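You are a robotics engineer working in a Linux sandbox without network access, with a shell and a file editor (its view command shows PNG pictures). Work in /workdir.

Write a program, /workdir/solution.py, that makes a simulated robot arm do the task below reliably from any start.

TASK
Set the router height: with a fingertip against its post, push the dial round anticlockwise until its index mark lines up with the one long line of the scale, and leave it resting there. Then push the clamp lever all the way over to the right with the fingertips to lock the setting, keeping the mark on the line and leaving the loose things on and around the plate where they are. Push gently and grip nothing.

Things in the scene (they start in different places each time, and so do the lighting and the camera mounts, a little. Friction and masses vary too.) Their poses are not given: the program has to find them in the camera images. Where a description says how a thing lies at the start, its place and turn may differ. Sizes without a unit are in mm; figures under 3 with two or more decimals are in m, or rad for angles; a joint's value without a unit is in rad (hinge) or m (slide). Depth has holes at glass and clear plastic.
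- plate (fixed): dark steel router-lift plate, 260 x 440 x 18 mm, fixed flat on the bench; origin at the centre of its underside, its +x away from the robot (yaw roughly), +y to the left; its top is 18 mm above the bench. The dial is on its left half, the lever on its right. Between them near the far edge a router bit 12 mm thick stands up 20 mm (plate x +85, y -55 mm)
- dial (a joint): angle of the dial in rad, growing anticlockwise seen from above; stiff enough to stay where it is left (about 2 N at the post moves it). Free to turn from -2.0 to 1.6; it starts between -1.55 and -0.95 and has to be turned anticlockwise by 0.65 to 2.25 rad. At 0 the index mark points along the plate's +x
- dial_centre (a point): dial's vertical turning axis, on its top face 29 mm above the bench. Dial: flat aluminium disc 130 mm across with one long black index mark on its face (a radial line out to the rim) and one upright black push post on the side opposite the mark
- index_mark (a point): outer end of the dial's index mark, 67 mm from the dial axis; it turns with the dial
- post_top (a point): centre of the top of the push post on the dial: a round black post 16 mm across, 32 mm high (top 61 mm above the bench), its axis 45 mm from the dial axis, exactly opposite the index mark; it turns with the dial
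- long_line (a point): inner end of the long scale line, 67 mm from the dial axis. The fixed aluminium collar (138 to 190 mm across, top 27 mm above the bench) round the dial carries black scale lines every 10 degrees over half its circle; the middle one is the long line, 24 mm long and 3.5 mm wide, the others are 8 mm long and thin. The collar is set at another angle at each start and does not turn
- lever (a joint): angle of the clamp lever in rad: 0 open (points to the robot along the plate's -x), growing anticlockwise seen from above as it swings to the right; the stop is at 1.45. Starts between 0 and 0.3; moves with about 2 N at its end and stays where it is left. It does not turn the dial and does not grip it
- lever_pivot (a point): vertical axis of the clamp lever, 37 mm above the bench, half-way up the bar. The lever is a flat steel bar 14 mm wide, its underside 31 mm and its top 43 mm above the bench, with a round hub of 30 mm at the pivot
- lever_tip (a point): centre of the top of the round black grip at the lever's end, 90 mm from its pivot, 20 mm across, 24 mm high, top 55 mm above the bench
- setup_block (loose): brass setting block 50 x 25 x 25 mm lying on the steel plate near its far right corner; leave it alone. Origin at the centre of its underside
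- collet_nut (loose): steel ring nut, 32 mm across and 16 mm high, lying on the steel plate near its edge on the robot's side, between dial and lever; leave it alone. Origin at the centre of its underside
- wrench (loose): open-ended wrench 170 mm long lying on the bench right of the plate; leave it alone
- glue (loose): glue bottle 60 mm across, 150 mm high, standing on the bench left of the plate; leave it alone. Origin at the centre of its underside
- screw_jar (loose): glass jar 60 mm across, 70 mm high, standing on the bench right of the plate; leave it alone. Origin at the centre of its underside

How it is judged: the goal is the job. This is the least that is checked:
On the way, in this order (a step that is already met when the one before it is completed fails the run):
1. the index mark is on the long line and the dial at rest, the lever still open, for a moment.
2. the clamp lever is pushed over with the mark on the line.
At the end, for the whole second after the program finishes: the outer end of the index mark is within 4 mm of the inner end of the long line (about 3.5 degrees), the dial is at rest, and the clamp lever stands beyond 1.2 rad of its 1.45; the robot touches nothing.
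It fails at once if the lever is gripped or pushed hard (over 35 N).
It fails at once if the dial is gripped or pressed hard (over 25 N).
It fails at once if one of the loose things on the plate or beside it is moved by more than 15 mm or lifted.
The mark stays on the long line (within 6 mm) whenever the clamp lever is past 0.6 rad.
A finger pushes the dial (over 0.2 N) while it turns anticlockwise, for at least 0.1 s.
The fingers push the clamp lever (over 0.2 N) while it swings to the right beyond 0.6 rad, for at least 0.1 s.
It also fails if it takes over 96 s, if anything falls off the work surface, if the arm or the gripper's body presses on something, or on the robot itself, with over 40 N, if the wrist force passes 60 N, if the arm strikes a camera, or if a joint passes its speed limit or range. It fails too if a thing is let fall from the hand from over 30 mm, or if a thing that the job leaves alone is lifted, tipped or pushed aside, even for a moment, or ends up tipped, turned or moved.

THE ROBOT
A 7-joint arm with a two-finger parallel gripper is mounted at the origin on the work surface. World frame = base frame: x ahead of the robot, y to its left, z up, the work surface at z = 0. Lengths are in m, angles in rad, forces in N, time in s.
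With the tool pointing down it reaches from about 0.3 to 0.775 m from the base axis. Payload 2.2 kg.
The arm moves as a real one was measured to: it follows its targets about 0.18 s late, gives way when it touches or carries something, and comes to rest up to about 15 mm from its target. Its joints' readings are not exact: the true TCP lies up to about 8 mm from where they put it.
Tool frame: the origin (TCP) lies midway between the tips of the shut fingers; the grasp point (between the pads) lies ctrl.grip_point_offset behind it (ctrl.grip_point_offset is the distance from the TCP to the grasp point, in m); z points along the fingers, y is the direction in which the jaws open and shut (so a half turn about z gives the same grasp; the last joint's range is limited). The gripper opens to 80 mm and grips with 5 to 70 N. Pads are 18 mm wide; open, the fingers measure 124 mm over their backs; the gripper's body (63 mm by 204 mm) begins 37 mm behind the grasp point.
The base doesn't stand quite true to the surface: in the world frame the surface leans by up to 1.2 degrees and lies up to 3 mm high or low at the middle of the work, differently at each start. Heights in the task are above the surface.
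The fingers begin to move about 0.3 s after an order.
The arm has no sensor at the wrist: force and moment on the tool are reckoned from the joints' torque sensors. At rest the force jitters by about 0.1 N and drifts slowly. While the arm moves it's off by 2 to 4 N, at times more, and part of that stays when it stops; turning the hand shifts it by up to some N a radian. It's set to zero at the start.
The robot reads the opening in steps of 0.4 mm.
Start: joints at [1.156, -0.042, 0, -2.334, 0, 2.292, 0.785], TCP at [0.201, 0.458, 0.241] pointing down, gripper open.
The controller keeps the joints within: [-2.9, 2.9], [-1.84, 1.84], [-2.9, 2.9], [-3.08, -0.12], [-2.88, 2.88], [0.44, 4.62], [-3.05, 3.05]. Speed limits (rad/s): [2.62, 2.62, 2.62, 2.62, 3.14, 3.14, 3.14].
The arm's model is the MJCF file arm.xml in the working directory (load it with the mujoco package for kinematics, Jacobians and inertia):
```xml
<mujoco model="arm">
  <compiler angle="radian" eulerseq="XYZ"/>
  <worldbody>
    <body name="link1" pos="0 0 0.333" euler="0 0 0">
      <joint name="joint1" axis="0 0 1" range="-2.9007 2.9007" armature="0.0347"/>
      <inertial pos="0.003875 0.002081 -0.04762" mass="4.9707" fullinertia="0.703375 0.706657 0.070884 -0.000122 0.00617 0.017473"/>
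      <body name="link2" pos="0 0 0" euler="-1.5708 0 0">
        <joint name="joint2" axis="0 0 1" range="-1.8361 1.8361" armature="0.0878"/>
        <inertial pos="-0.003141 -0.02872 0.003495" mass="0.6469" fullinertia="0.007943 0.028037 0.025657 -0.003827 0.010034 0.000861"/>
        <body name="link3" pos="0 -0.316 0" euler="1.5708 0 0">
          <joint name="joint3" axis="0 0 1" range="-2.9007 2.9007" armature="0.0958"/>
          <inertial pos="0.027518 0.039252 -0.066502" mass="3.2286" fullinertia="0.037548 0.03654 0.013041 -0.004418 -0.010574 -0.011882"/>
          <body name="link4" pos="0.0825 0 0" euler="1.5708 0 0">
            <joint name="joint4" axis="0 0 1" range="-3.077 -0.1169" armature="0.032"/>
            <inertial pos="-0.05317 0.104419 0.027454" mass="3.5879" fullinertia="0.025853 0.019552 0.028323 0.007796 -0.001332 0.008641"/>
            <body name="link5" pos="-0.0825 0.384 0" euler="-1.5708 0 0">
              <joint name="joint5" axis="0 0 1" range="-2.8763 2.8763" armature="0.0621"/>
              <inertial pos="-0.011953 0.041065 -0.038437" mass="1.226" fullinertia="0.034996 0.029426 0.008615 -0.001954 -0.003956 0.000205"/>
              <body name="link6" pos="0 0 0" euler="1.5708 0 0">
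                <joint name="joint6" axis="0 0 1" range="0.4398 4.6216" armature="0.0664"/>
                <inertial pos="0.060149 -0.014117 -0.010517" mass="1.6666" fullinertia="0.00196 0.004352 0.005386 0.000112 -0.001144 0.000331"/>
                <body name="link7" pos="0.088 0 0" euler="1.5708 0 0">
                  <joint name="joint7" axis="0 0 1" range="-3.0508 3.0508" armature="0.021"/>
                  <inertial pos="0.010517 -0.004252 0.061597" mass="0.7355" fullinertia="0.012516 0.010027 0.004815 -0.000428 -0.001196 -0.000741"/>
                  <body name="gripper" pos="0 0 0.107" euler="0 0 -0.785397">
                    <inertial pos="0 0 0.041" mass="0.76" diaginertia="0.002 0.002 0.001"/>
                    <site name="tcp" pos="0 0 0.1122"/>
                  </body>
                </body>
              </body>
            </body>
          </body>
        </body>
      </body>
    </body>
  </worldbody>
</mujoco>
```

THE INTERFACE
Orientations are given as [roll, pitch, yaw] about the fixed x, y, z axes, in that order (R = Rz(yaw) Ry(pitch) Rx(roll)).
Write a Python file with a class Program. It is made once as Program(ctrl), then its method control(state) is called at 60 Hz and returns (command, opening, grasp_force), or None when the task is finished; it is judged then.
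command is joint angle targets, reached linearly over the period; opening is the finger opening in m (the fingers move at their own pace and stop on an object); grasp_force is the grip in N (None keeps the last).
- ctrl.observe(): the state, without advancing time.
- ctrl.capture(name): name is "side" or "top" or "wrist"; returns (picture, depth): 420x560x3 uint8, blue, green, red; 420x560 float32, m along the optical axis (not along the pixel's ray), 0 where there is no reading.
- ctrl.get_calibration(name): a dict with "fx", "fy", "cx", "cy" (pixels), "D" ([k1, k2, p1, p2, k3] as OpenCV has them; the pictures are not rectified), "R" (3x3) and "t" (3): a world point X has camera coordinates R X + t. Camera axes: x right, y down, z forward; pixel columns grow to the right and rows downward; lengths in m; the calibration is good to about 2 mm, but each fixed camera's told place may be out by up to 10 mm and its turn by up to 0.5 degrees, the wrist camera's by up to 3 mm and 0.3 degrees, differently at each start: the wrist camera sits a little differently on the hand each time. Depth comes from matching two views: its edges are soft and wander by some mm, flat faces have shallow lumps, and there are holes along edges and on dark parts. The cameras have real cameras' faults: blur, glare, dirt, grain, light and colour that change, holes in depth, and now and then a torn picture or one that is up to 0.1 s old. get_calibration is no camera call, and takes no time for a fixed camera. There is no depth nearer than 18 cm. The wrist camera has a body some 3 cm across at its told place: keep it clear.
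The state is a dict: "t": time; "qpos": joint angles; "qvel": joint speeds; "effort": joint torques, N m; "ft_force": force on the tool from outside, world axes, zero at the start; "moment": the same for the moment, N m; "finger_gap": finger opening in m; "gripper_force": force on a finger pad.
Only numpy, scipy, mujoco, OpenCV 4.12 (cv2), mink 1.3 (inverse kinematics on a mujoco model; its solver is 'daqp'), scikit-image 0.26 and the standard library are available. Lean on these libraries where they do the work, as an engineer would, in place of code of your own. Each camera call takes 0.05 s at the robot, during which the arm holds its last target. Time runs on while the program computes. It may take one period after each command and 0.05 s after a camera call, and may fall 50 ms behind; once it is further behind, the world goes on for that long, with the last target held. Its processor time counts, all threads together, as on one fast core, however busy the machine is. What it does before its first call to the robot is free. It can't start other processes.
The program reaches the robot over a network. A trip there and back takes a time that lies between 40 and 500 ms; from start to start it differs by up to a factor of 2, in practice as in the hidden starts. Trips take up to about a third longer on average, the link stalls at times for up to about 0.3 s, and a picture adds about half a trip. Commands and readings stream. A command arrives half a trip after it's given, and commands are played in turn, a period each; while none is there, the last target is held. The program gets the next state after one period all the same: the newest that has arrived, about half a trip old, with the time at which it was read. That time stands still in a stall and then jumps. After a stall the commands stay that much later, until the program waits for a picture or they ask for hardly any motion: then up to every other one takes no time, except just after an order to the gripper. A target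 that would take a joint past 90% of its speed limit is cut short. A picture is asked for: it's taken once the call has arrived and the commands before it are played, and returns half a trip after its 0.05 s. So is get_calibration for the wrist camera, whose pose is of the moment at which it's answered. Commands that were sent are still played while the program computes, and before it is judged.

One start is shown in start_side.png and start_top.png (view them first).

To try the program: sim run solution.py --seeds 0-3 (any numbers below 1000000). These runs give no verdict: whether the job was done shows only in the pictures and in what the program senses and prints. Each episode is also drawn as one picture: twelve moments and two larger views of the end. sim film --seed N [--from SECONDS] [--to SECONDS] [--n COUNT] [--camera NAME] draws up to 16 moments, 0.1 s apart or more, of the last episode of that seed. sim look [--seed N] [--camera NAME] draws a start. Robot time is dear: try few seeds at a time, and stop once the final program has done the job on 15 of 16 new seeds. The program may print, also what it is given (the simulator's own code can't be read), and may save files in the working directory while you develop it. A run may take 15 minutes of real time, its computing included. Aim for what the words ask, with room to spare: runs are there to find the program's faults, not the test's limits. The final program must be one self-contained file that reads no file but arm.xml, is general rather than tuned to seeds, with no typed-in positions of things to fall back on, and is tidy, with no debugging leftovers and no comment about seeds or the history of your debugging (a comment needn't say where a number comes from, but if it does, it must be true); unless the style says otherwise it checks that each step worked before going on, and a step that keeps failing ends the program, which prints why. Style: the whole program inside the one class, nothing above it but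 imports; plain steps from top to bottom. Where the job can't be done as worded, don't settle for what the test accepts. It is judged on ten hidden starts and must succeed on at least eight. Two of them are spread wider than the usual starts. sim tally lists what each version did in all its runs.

View /workdir/start_side.png

View /workdir/start_top.png

```bash
cd /workdir; ls -la; sim --help; nproc; python -V
```

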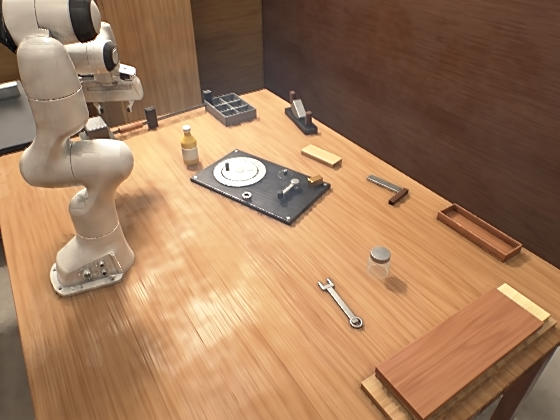

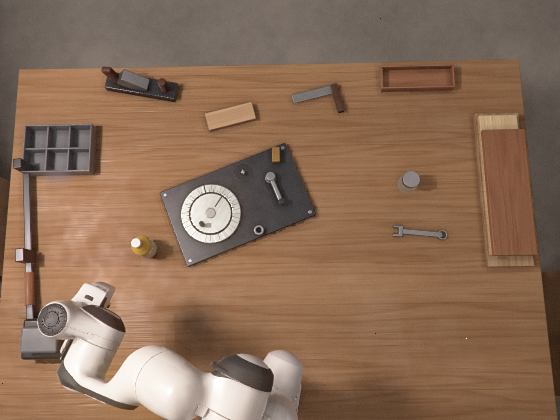

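```text
total 672
drwxr-xr-x  3 agent agent   4096 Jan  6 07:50 .
drwxr-xr-x 23 root  root    4096 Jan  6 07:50 ..
-rw-r--r--  1 agent agent   2541 Jan  1  1970 arm.xml
drwxr-xr-x  2 agent agent   4096 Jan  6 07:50 pics
-rw-r--r--  1 agent agent 328015 Jan  1  1970 start_side.png
-rw-r--r--  1 agent agent 336708 Jan  1  1970 start_top.png
usage: sim [-h] {run,look,film,tally} ...

positional arguments:
  {run,look,film,tally}

options:
  -h, --help            show this help message and exit
4
Python 3.13.15
```

```bash
cd /workdir; sim run --help; sim look --help; sim film --help; ls pics; cat arm.xml | head -5; for s in 1 2 3; do sim look --seed $s --camera top; done; sim look --seed 1 --camera wrist
```

```text
usage: sim run [-h] [--seeds SEEDS] [--film] program

positional arguments:
  program

options:
  -h, --help     show this help message and exit
  --seeds SEEDS
  --film
usage: sim look [-h] [--seed SEED] [--camera CAMERA]

options:
  -h, --help       show this help message and exit
  --seed SEED
  --camera CAMERA
usage: sim film [-h] [--seed SEED] [--from START] [--to STOP] [--n N]
                [--camera CAMERA]

options:
  -h, --help       show this help message and exit
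  --seed SEED
  --from START
  --to STOP
  --n N
  --camera CAMERA
<mujoco model="arm">
  <compiler angle="radian" eulerseq="XYZ"/>
  <worldbody>
    <body name="link1" pos="0 0 0.333" euler="0 0 0">
      <joint name="joint1" axis="0 0 1" range="-2.9007 2.9007" armature="0.0347"/>
picture: /workdir/pics/look_1.png
picture: /workdir/pics/look_2.png
picture: /workdir/pics/look_3.png
picture: /workdir/pics/look_4.png
```

```bash
cd /workdir; python -c "
import cv2,numpy as np
a=[cv2.imread(f'pics/look_{i}.png') for i in range(1,5)]
print([x.shape for x in a])
cv2.imwrite('m.png',np.vstack([np.hstack(a[:2]),np.hstack(a[2:])]))"
```

View /workdir/m.png

```text
[(420, 560, 3), (420, 560, 3), (420, 560, 3), (420, 560, 3)]
```

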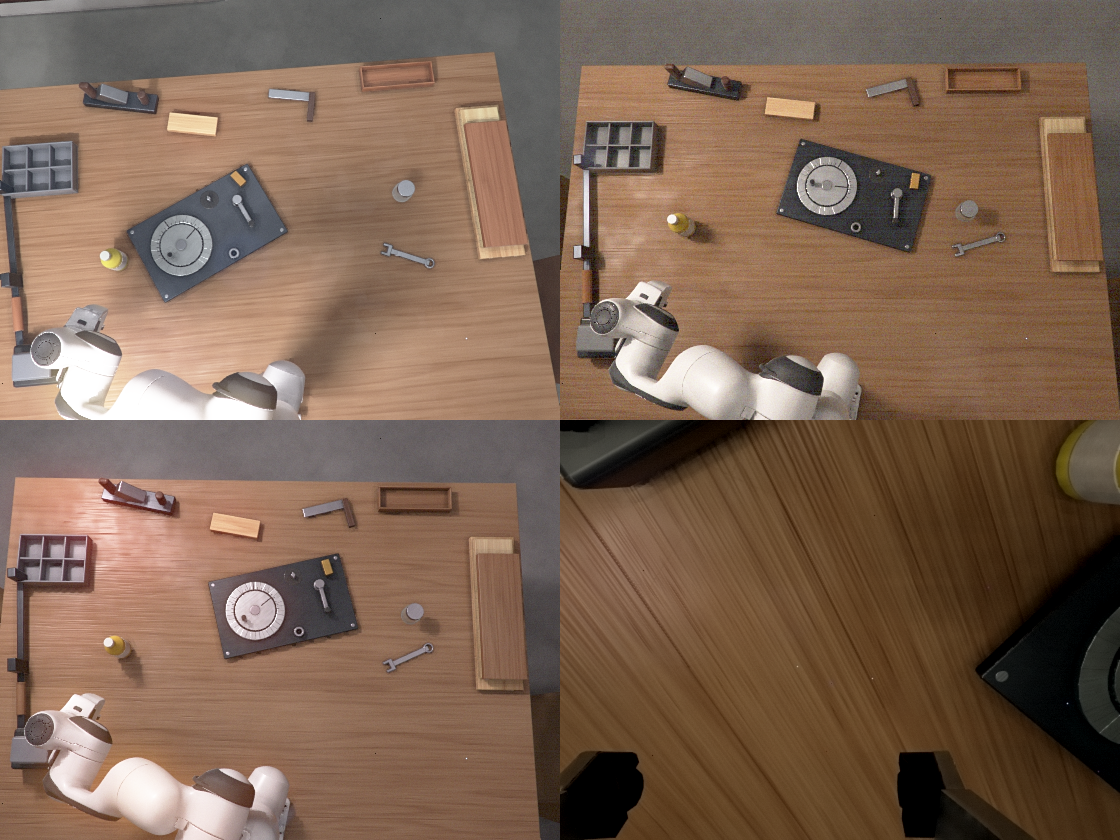

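```bash
cd /workdir; mkdir -p d; cat > grab.py <<'E'
import pickle, time, os
import numpy as np
class Program:
    def __init__(s, ctrl): s.c=ctrl
    def control(s, st):
        o={'st':st,'gpo':s.c.grip_point_offset}
        for n in ('top','side','wrist'):
            o[n]=s.c.capture(n)+(s.c.get_calibration(n),)
            print(n, s.c.observe()['t'])
        pickle.dump(o,open('/workdir/d/g_%d.pkl'%time.time_ns(),'wb'))
        return None
E
sim run grab.py --seeds 0-5; ls d; python -c "
import pickle,glob,numpy as np
np.set_printoptions(precision=4,suppress=True)
o=pickle.load(open(sorted(glob.glob('d/g_*'))[0],'rb'))
print(o['st'],o['gpo'])
for n in ('top','side','wrist'):
  c=o[n][2];print(n,c,-np.array(c['R']).T@c['t'])
"
```

```text
seed 0: ran (2.12 s, 0.08 s of it while the program computed)
  peaks (forces smoothed over 0.04 s; joint_speed as a share of its limit): {'wrist_N': 0.03, 'joint_speed': 0.0}
  printed:
    top 0.1417
    side 0.375
    wrist 0.7583
seed 1: ran (1.82 s)
  peaks (forces smoothed over 0.04 s; joint_speed as a share of its limit): {'wrist_N': 0.04, 'joint_speed': 0.0}
  printed:
    top 0.1083
    side 0.2667
    wrist 0.4917
seed 2: ran (2.03 s, 0.07 s of it while the program computed)
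  peaks (forces smoothed over 0.04 s; joint_speed as a share of its limit): {'wrist_N': 0.03, 'joint_speed': 0.0}
  printed:
    top 0.2917
    side 0.4333
    wrist 0.6917
seed 3: ran (1.89 s, 0.12 s of it while the program computed)
  peaks (forces smoothed over 0.04 s; joint_speed as a share of its limit): {'wrist_N': 0.05, 'joint_speed': 0.0}
  printed:
    top 0.225
    side 0.3583
    wrist 0.5583
seed 4: ran (1.78 s)
  peaks (forces smoothed over 0.04 s; joint_speed as a share of its limit): {'wrist_N': 0.03, 'joint_speed': 0.0}
  printed:
    top 0.1083
    side 0.2417
    wrist 0.4417
seed 5: ran (1.99 s)
  peaks (forces smoothed over 0.04 s; joint_speed as a share of its limit): {'wrist_N': 0.04, 'joint_speed': 0.0}
  printed:
    top 0.1083
    side 0.4583
    wrist 0.6583
6 run
g_1799222083280766529.pkl
g_1799222083390178106.pkl
g_1799222084625057946.pkl
g_1799222088030775051.pkl
g_1799222094310479556.pkl
g_1799222096475961833.pkl
{'t': 0.0, 'qpos': array([ 1.1559, -0.0389,  0.0001, -2.335 ,  0.    ,  2.2924,  0.7854]), 'qvel': array([ 0.0002,  0.0005, -0.0001, -0.0002,  0.    , -0.0006, -0.    ]), 'effort': array([  0.4303, -27.5147,   0.407 ,  20.9081,   0.4586,   2.3551,
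         0.0483]), 'ft_force': array([0., 0., 0.]), 'moment': array([-0.0042, -0.0058, -0.0089]), 'gripper_force': 0.0, 'finger_gap': 0.08041} 0.0088
top {'fx': 532.525, 'fy': 532.525, 'cx': 272.58750000000003, 'cy': 212.5625, 'D': array([0.0161, 0.    , 0.    , 0.    , 0.    ]), 'R': array([[ 0.0149, -0.9999, -0.0038],
       [-0.9823, -0.014 , -0.1868],
       [ 0.1867,  0.0065, -0.9824]]), 't': array([-0.0531,  0.5123,  1.6272])} [ 0.2003 -0.0565  1.694 ]
side {'fx': 432.41625, 'fy': 432.41625, 'cx': 276.805, 'cy': 189.98749999999998, 'D': array([0., 0., 0., 0., 0.]), 'R': array([[ 0.8695, -0.4931,  0.0296],
       [-0.26  , -0.5078, -0.8213],
       [ 0.42  ,  0.7064, -0.5698]]), 't': array([-0.4641,  0.1723,  1.2249])} [-0.0661 -1.0066  0.8531]
wrist {'fx': 376.9616666666667, 'fy': 377.49833333333333, 'cx': 279.5, 'cy': 209.5, 'D': array([-0.0606,  0.06  ,  0.    ,  0.    ,  0.    ]), 'R': array([[ 0.9157, -0.4018, -0.0014],
       [-0.3718, -0.8486,  0.3764],
       [-0.1524, -0.3442, -0.9265]]), 't': array([-0.0205,  0.4148,  0.5253])} [0.2531 0.5246 0.3305]
```

```bash
cd /workdir; cat > a.py <<'E'
import pickle,glob,numpy as np,mujoco,cv2
np.set_printoptions(precision=4,suppress=True)
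m=mujoco.MjModel.from_xml_path('arm.xml');d=mujoco.MjData(m)
ims=[]
for f in sorted(glob.glob('d/g_*')):
  o=pickle.load(open(f,'rb'))
  d.qpos[:]=o['st']['qpos'];mujoco.mj_kinematics(m,d)
  p=d.site_xpos[0];R=d.site_xmat[0].reshape(3,3)
  c=o['wrist'][2];C=-c['R'].T@c['t']
  print(p,R.T@(C-p));print(R.T@c['R'].T)
  im,dep,c=o['top']
  xs=np.arange(.85,.2,-.002);ys=np.arange(.55,-.45,-.002)
  X,Y=np.meshgrid(xs,ys,indexing='ij');P=np.stack([X,Y,X*0+.028],-1).reshape(-1,3)
  K=np.array([[c['fx'],0,c['cx']],[0,c['fy'],c['cy']],[0,0,1]])
  uv=cv2.projectPoints(P,cv2.Rodrigues(c['R'])[0],c['t'],K,c['D'])[0].reshape(X.shape+(2,)).astype('f4')
  a=cv2.remap(im,uv,None,cv2.INTER_LINEAR)
  z=cv2.remap(dep,uv,None,cv2.INTER_NEAREST);zc=(P@c['R'][2]+c['t'][2]).reshape(X.shape)
  h=np.where(z>0,.028+(zc-z)/zc*1.66,-1)
  ims.append(np.vstack([a,cv2.applyColorMap(np.clip((h+.03)*2500,0,255).astype('u1'),cv2.COLORMAP_JET)]))
print(R)
cv2.imwrite('m.png',np.vstack([np.hstack(ims[:3]),np.hstack(ims[3:])]))
E
python a.py
```

View /workdir/m.png

```text
[0.2013 0.4571 0.2395] [ 0.0823  0.0202 -0.0913]
[[ 0.0013 -0.9278 -0.3731]
 [ 1.      0.0017 -0.0007]
 [ 0.0013 -0.3731  0.9278]]
[0.2013 0.4571 0.2395] [ 0.0823  0.0202 -0.0913]
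[[ 0.0013 -0.9278 -0.3731]
 [ 1.      0.0017 -0.0008]
 [ 0.0014 -0.3731  0.9278]]
[0.2013 0.4571 0.2395] [ 0.0823  0.0202 -0.0913]
[[ 0.0013 -0.9278 -0.373 ]
 [ 1.      0.0017 -0.0008]
 [ 0.0014 -0.373   0.9278]]
[0.2013 0.4571 0.2395] [ 0.0823  0.0202 -0.0913]
[[ 0.0013 -0.9278 -0.373 ]
 [ 1.      0.0017 -0.0008]
 [ 0.0014 -0.373   0.9278]]
[0.2013 0.4571 0.2395] [ 0.0823  0.0202 -0.0913]
[[ 0.0013 -0.9278 -0.3731]
 [ 1.      0.0017 -0.0008]
 [ 0.0014 -0.3731  0.9278]]
[0.2013 0.4571 0.2395] [ 0.0824  0.0202 -0.0913]
[[ 0.0013 -0.9278 -0.373 ]
 [ 1.      0.0017 -0.0008]
 [ 0.0013 -0.373   0.9278]]
[[ 0.403   0.9152 -0.0015]
 [ 0.9152 -0.403  -0.0033]
 [-0.0037 -0.     -1.    ]]
```

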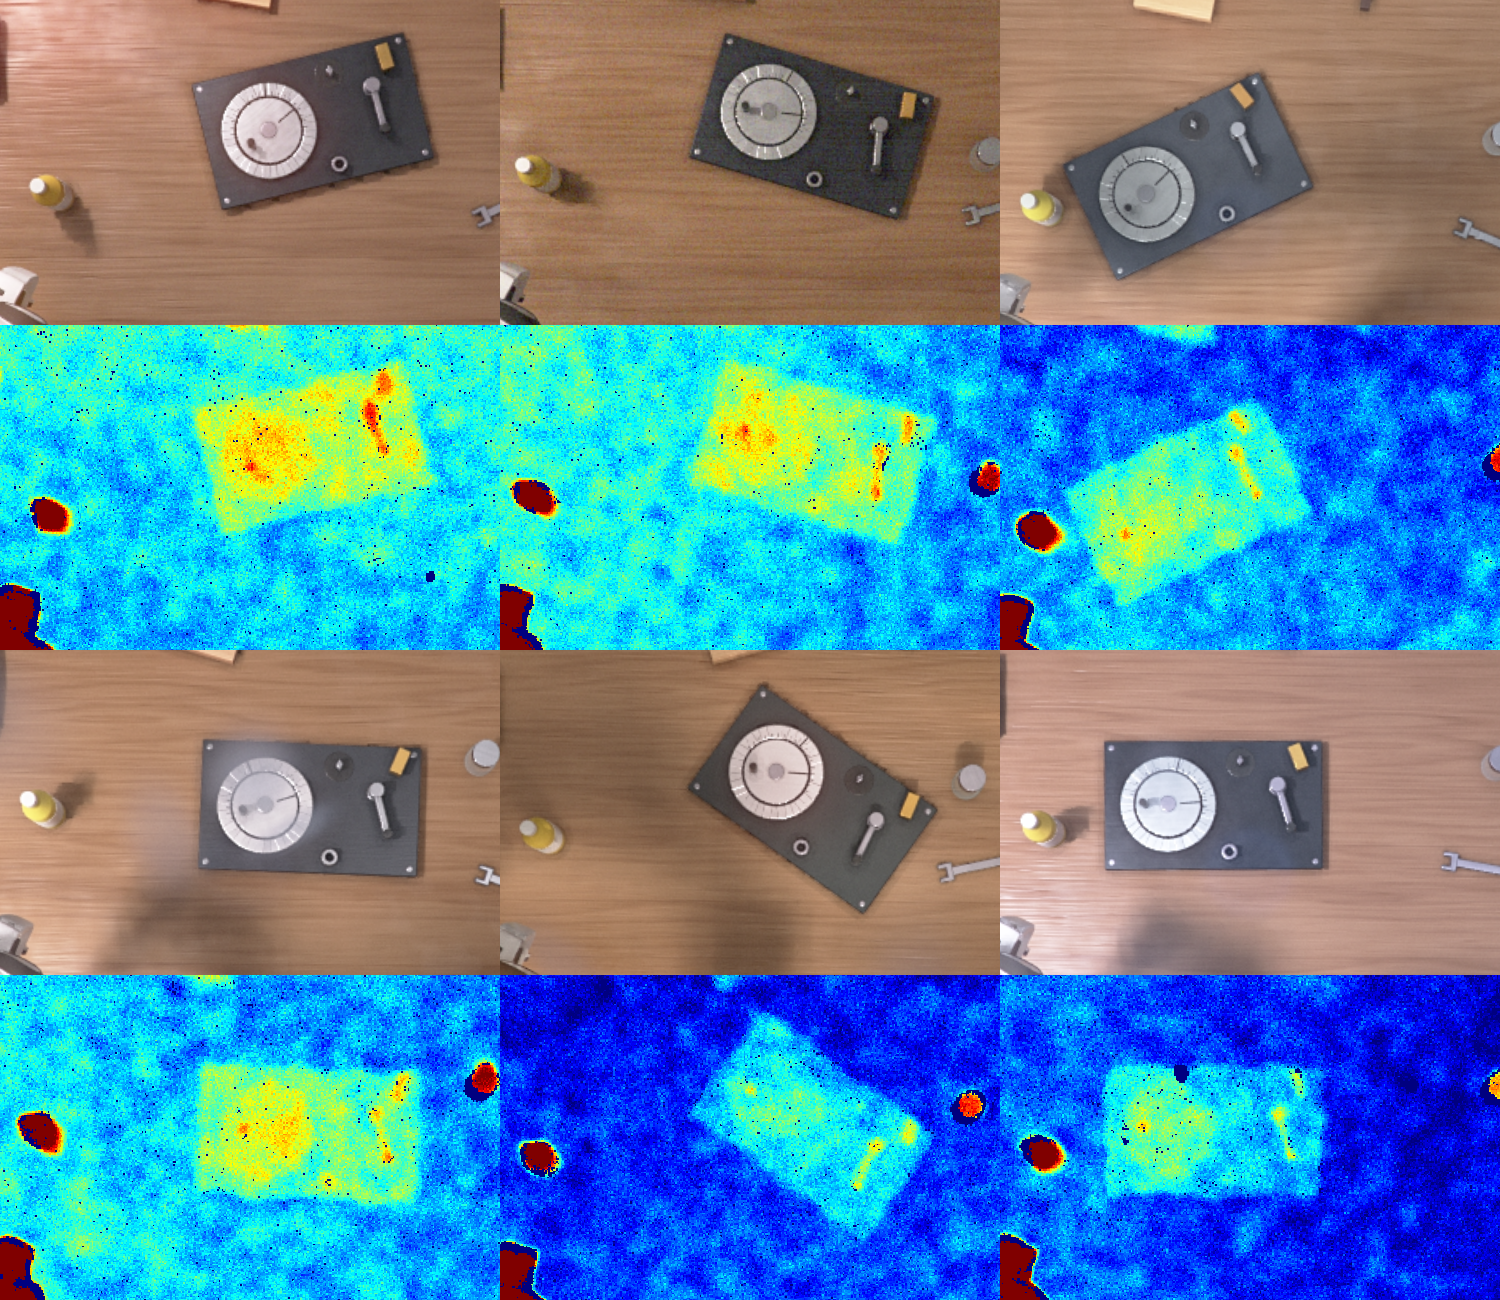

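```bash
cd /workdir; cat > ex.py <<'E'
import pickle, time
import cv2, mink, mujoco, numpy as np
class Program:
    def __init__(self, ctrl):
        self.ctrl=ctrl
        if ctrl is None: return
        self.model=mujoco.MjModel.from_xml_path('arm.xml'); self.data=mujoco.MjData(self.model)
        self.ik=mink.Configuration(self.model)
        self.task=mink.FrameTask('tcp','site',1.0,0.5)
        self.posture=mink.PostureTask(self.model,cost=[0,0,.02,0,0,0,0]); self.posture.set_target(np.zeros(7))
        self.steps=self.run(); self.log=[]; self.pics=[]
    def control(self,st):
        self.state=st
        q=next(self.steps,None)
        if q is None:
            pickle.dump((self.log,self.pics),open('/workdir/d/e_%d.pkl'%time.time_ns(),'wb')); return None
        self.log.append((st,q,self.pose.copy()))
        return q,0.0,10.
    def solve(self,pose):
        c,s=np.cos(pose[3]),np.sin(pose[3])
        R=mink.SO3.from_matrix(np.array([[c,s,0],[s,-c,0],[0,0,-1.]]))
        self.task.set_target(mink.SE3.from_rotation_and_translation(R,pose[:3]))
        for _ in range(2):
            self.ik.integrate_inplace(mink.solve_ik(self.ik,[self.task,self.posture],1.,'daqp',1e-6),1.)
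        self.pose=np.array(pose)
        return self.ik.q.copy()
    def fk(self,q):
        self.data.qpos[:]=q; mujoco.mj_kinematics(self.model,self.data); R=self.data.site_xmat[0]
        return np.r_[self.data.site_xpos[0],np.arctan2(R[3],R[0])]
    def move(self,goal,T,wait=1.):
        a=self.pose.copy(); goal=np.array(goal)
        for u in np.linspace(0,1,int(T*60)):
            yield self.solve(a+(goal-a)*u*u*(3-2*u))
        for _ in range(int(wait*60)): yield self.solve(goal)
    def shot(self,n,tag):
        im,dep=self.ctrl.capture(n); o=(im,dep,self.ctrl.get_calibration(n)); self.pics.append((tag,o,self.state)); return o
    def rect(self,view,P):
        im,dep,c=view
        K=np.array([[c['fx'],0,c['cx']],[0,c['fy'],c['cy']],[0,0,1]])
        uv=cv2.projectPoints(P.reshape(-1,3),cv2.Rodrigues(c['R'])[0],c['t'],K,c['D'])[0].reshape(P.shape[:2]+(2,)).astype('f4')
        return cv2.remap(im,uv,None,cv2.INTER_LINEAR,borderMode=cv2.BORDER_REPLICATE).astype('f4')
    def top(self,view):
        s=.004
        X,Y=np.meshgrid(np.arange(.1,1.,s),np.arange(-.6,.7,s),indexing='ij')
        im=self.rect(view,np.stack([X,Y,X*0+.025],-1))
        x,y=np.mgrid[-28:29,-28:29]*s; r=np.hypot(x,y)
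        T=((r<.095)*1.-.6*(abs(r-.067)<.003)).astype('f4')
        sc=cv2.matchTemplate(im[...,0],T,cv2.TM_CCOEFF_NORMED)
        i,j=np.unravel_index(sc.argmax(),sc.shape); dial=np.array([X[i+28,j+28],Y[i+28,j+28]]); ds=sc.max()
        wood=(im[...,2]-im[...,0])/(im[...,2]+im[...,0]+20)
        x,y=np.mgrid[-70:71,-70:71]*s; best=(-1,)
        for yaw in np.radians(np.arange(-60,61,1.5)):
            u=x*np.cos(yaw)+y*np.sin(yaw); v=-x*np.sin(yaw)+y*np.cos(yaw)
            d=np.maximum(abs(u)-.13,abs(v)-.22); T=(np.clip(d/s,-1,1)*(abs(d)<.02)).astype('f4'); T[T>0]*=-T[T<0].sum()/T[T>0].sum()
            sc=cv2.matchTemplate(wood,T,cv2.TM_CCORR)/abs(T).sum()
            if sc.max()>best[0]:
                i,j=np.unravel_index(sc.argmax(),sc.shape); best=(sc.max(),np.array([X[i+70,j+70],Y[i+70,j+70]]),yaw)
        c,s_=np.cos(best[2]),np.sin(best[2])
        print(dial,ds,best,np.array([[c,s_],[-s_,c]])@(dial-best[1]))
        return dial,best[1],best[2]
    def run(self):
        self.ik.update(self.state['qpos']); self.pose=self.fk(self.state['qpos'])
        dial,plate,yaw=self.top(self.shot('top','top'))
        ex=np.array([np.cos(yaw),np.sin(yaw)]); ey=np.array([-ex[1],ex[0]])
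        p=plate-.14*ey
        yield from self.move([*p,.2,yaw],3); self.shot('wrist','lever')
        yield from self.move([*(dial+.02*ey),.2,yaw],2); self.shot('wrist','dial')
        yield from self.move([*(dial-.025*ex+.02*ey),.14,yaw],1.5); self.shot('wrist','dial2')
        yield from self.move([*(dial-.045*ex+.02*ey),.085,yaw],1.5); self.shot('wrist','dial3'); self.shot('side','side')
        a=self.pose.copy()
        for k in np.arange(1,7): yield from self.move(a+np.r_[-ey*.003*k,0,0],.3,.6)
        yield from self.move(a+np.r_[-ey*.05,0,0],3,.6)
E
python -c "
import ex,glob,pickle,time
for f in sorted(glob.glob('d/g_*')):
  t=time.process_time();ex.Program(None).top(pickle.load(open(f,'rb'))['top']);print(time.process_time()-t)"
```

```text
[0.592 0.012] 0.9087584 (np.float32(0.09828152), array([ 0.612, -0.076]), np.float64(0.23561944901923448)) [0.00109579 0.09023746]
1.1627864469999998
[0.628 0.016] 0.9094134 (np.float32(0.12706919), array([ 0.6  , -0.072]), np.float64(-0.2879793265790644)) [0.0018536  0.09232857]
0.8126204699999997
[0.464 0.256] 0.8839766 (np.float32(0.12014522), array([0.5  , 0.176]), np.float64(0.44505895925855404)) [0.00194782 0.08770522]
0.8363090989999997
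[0.54 0.02] 0.9197968 (np.float32(0.10627788), array([ 0.536, -0.068]), np.float64(-0.05235987755982989)) [-0.00061105  0.08808874]
0.8578208739999997
[6.08000000e-01 5.55111512e-16] 0.92288536 (np.float32(0.09216621), array([ 0.552, -0.076]), np.float64(-0.6283185307179586)) [0.00063327 0.09440127]
0.8288754469999997
[0.544 0.216] 0.94512045 (np.float32(0.10841483), array([0.54 , 0.124]), np.float64(0.0)) [0.004 0.092]
0.9232984689999997
```

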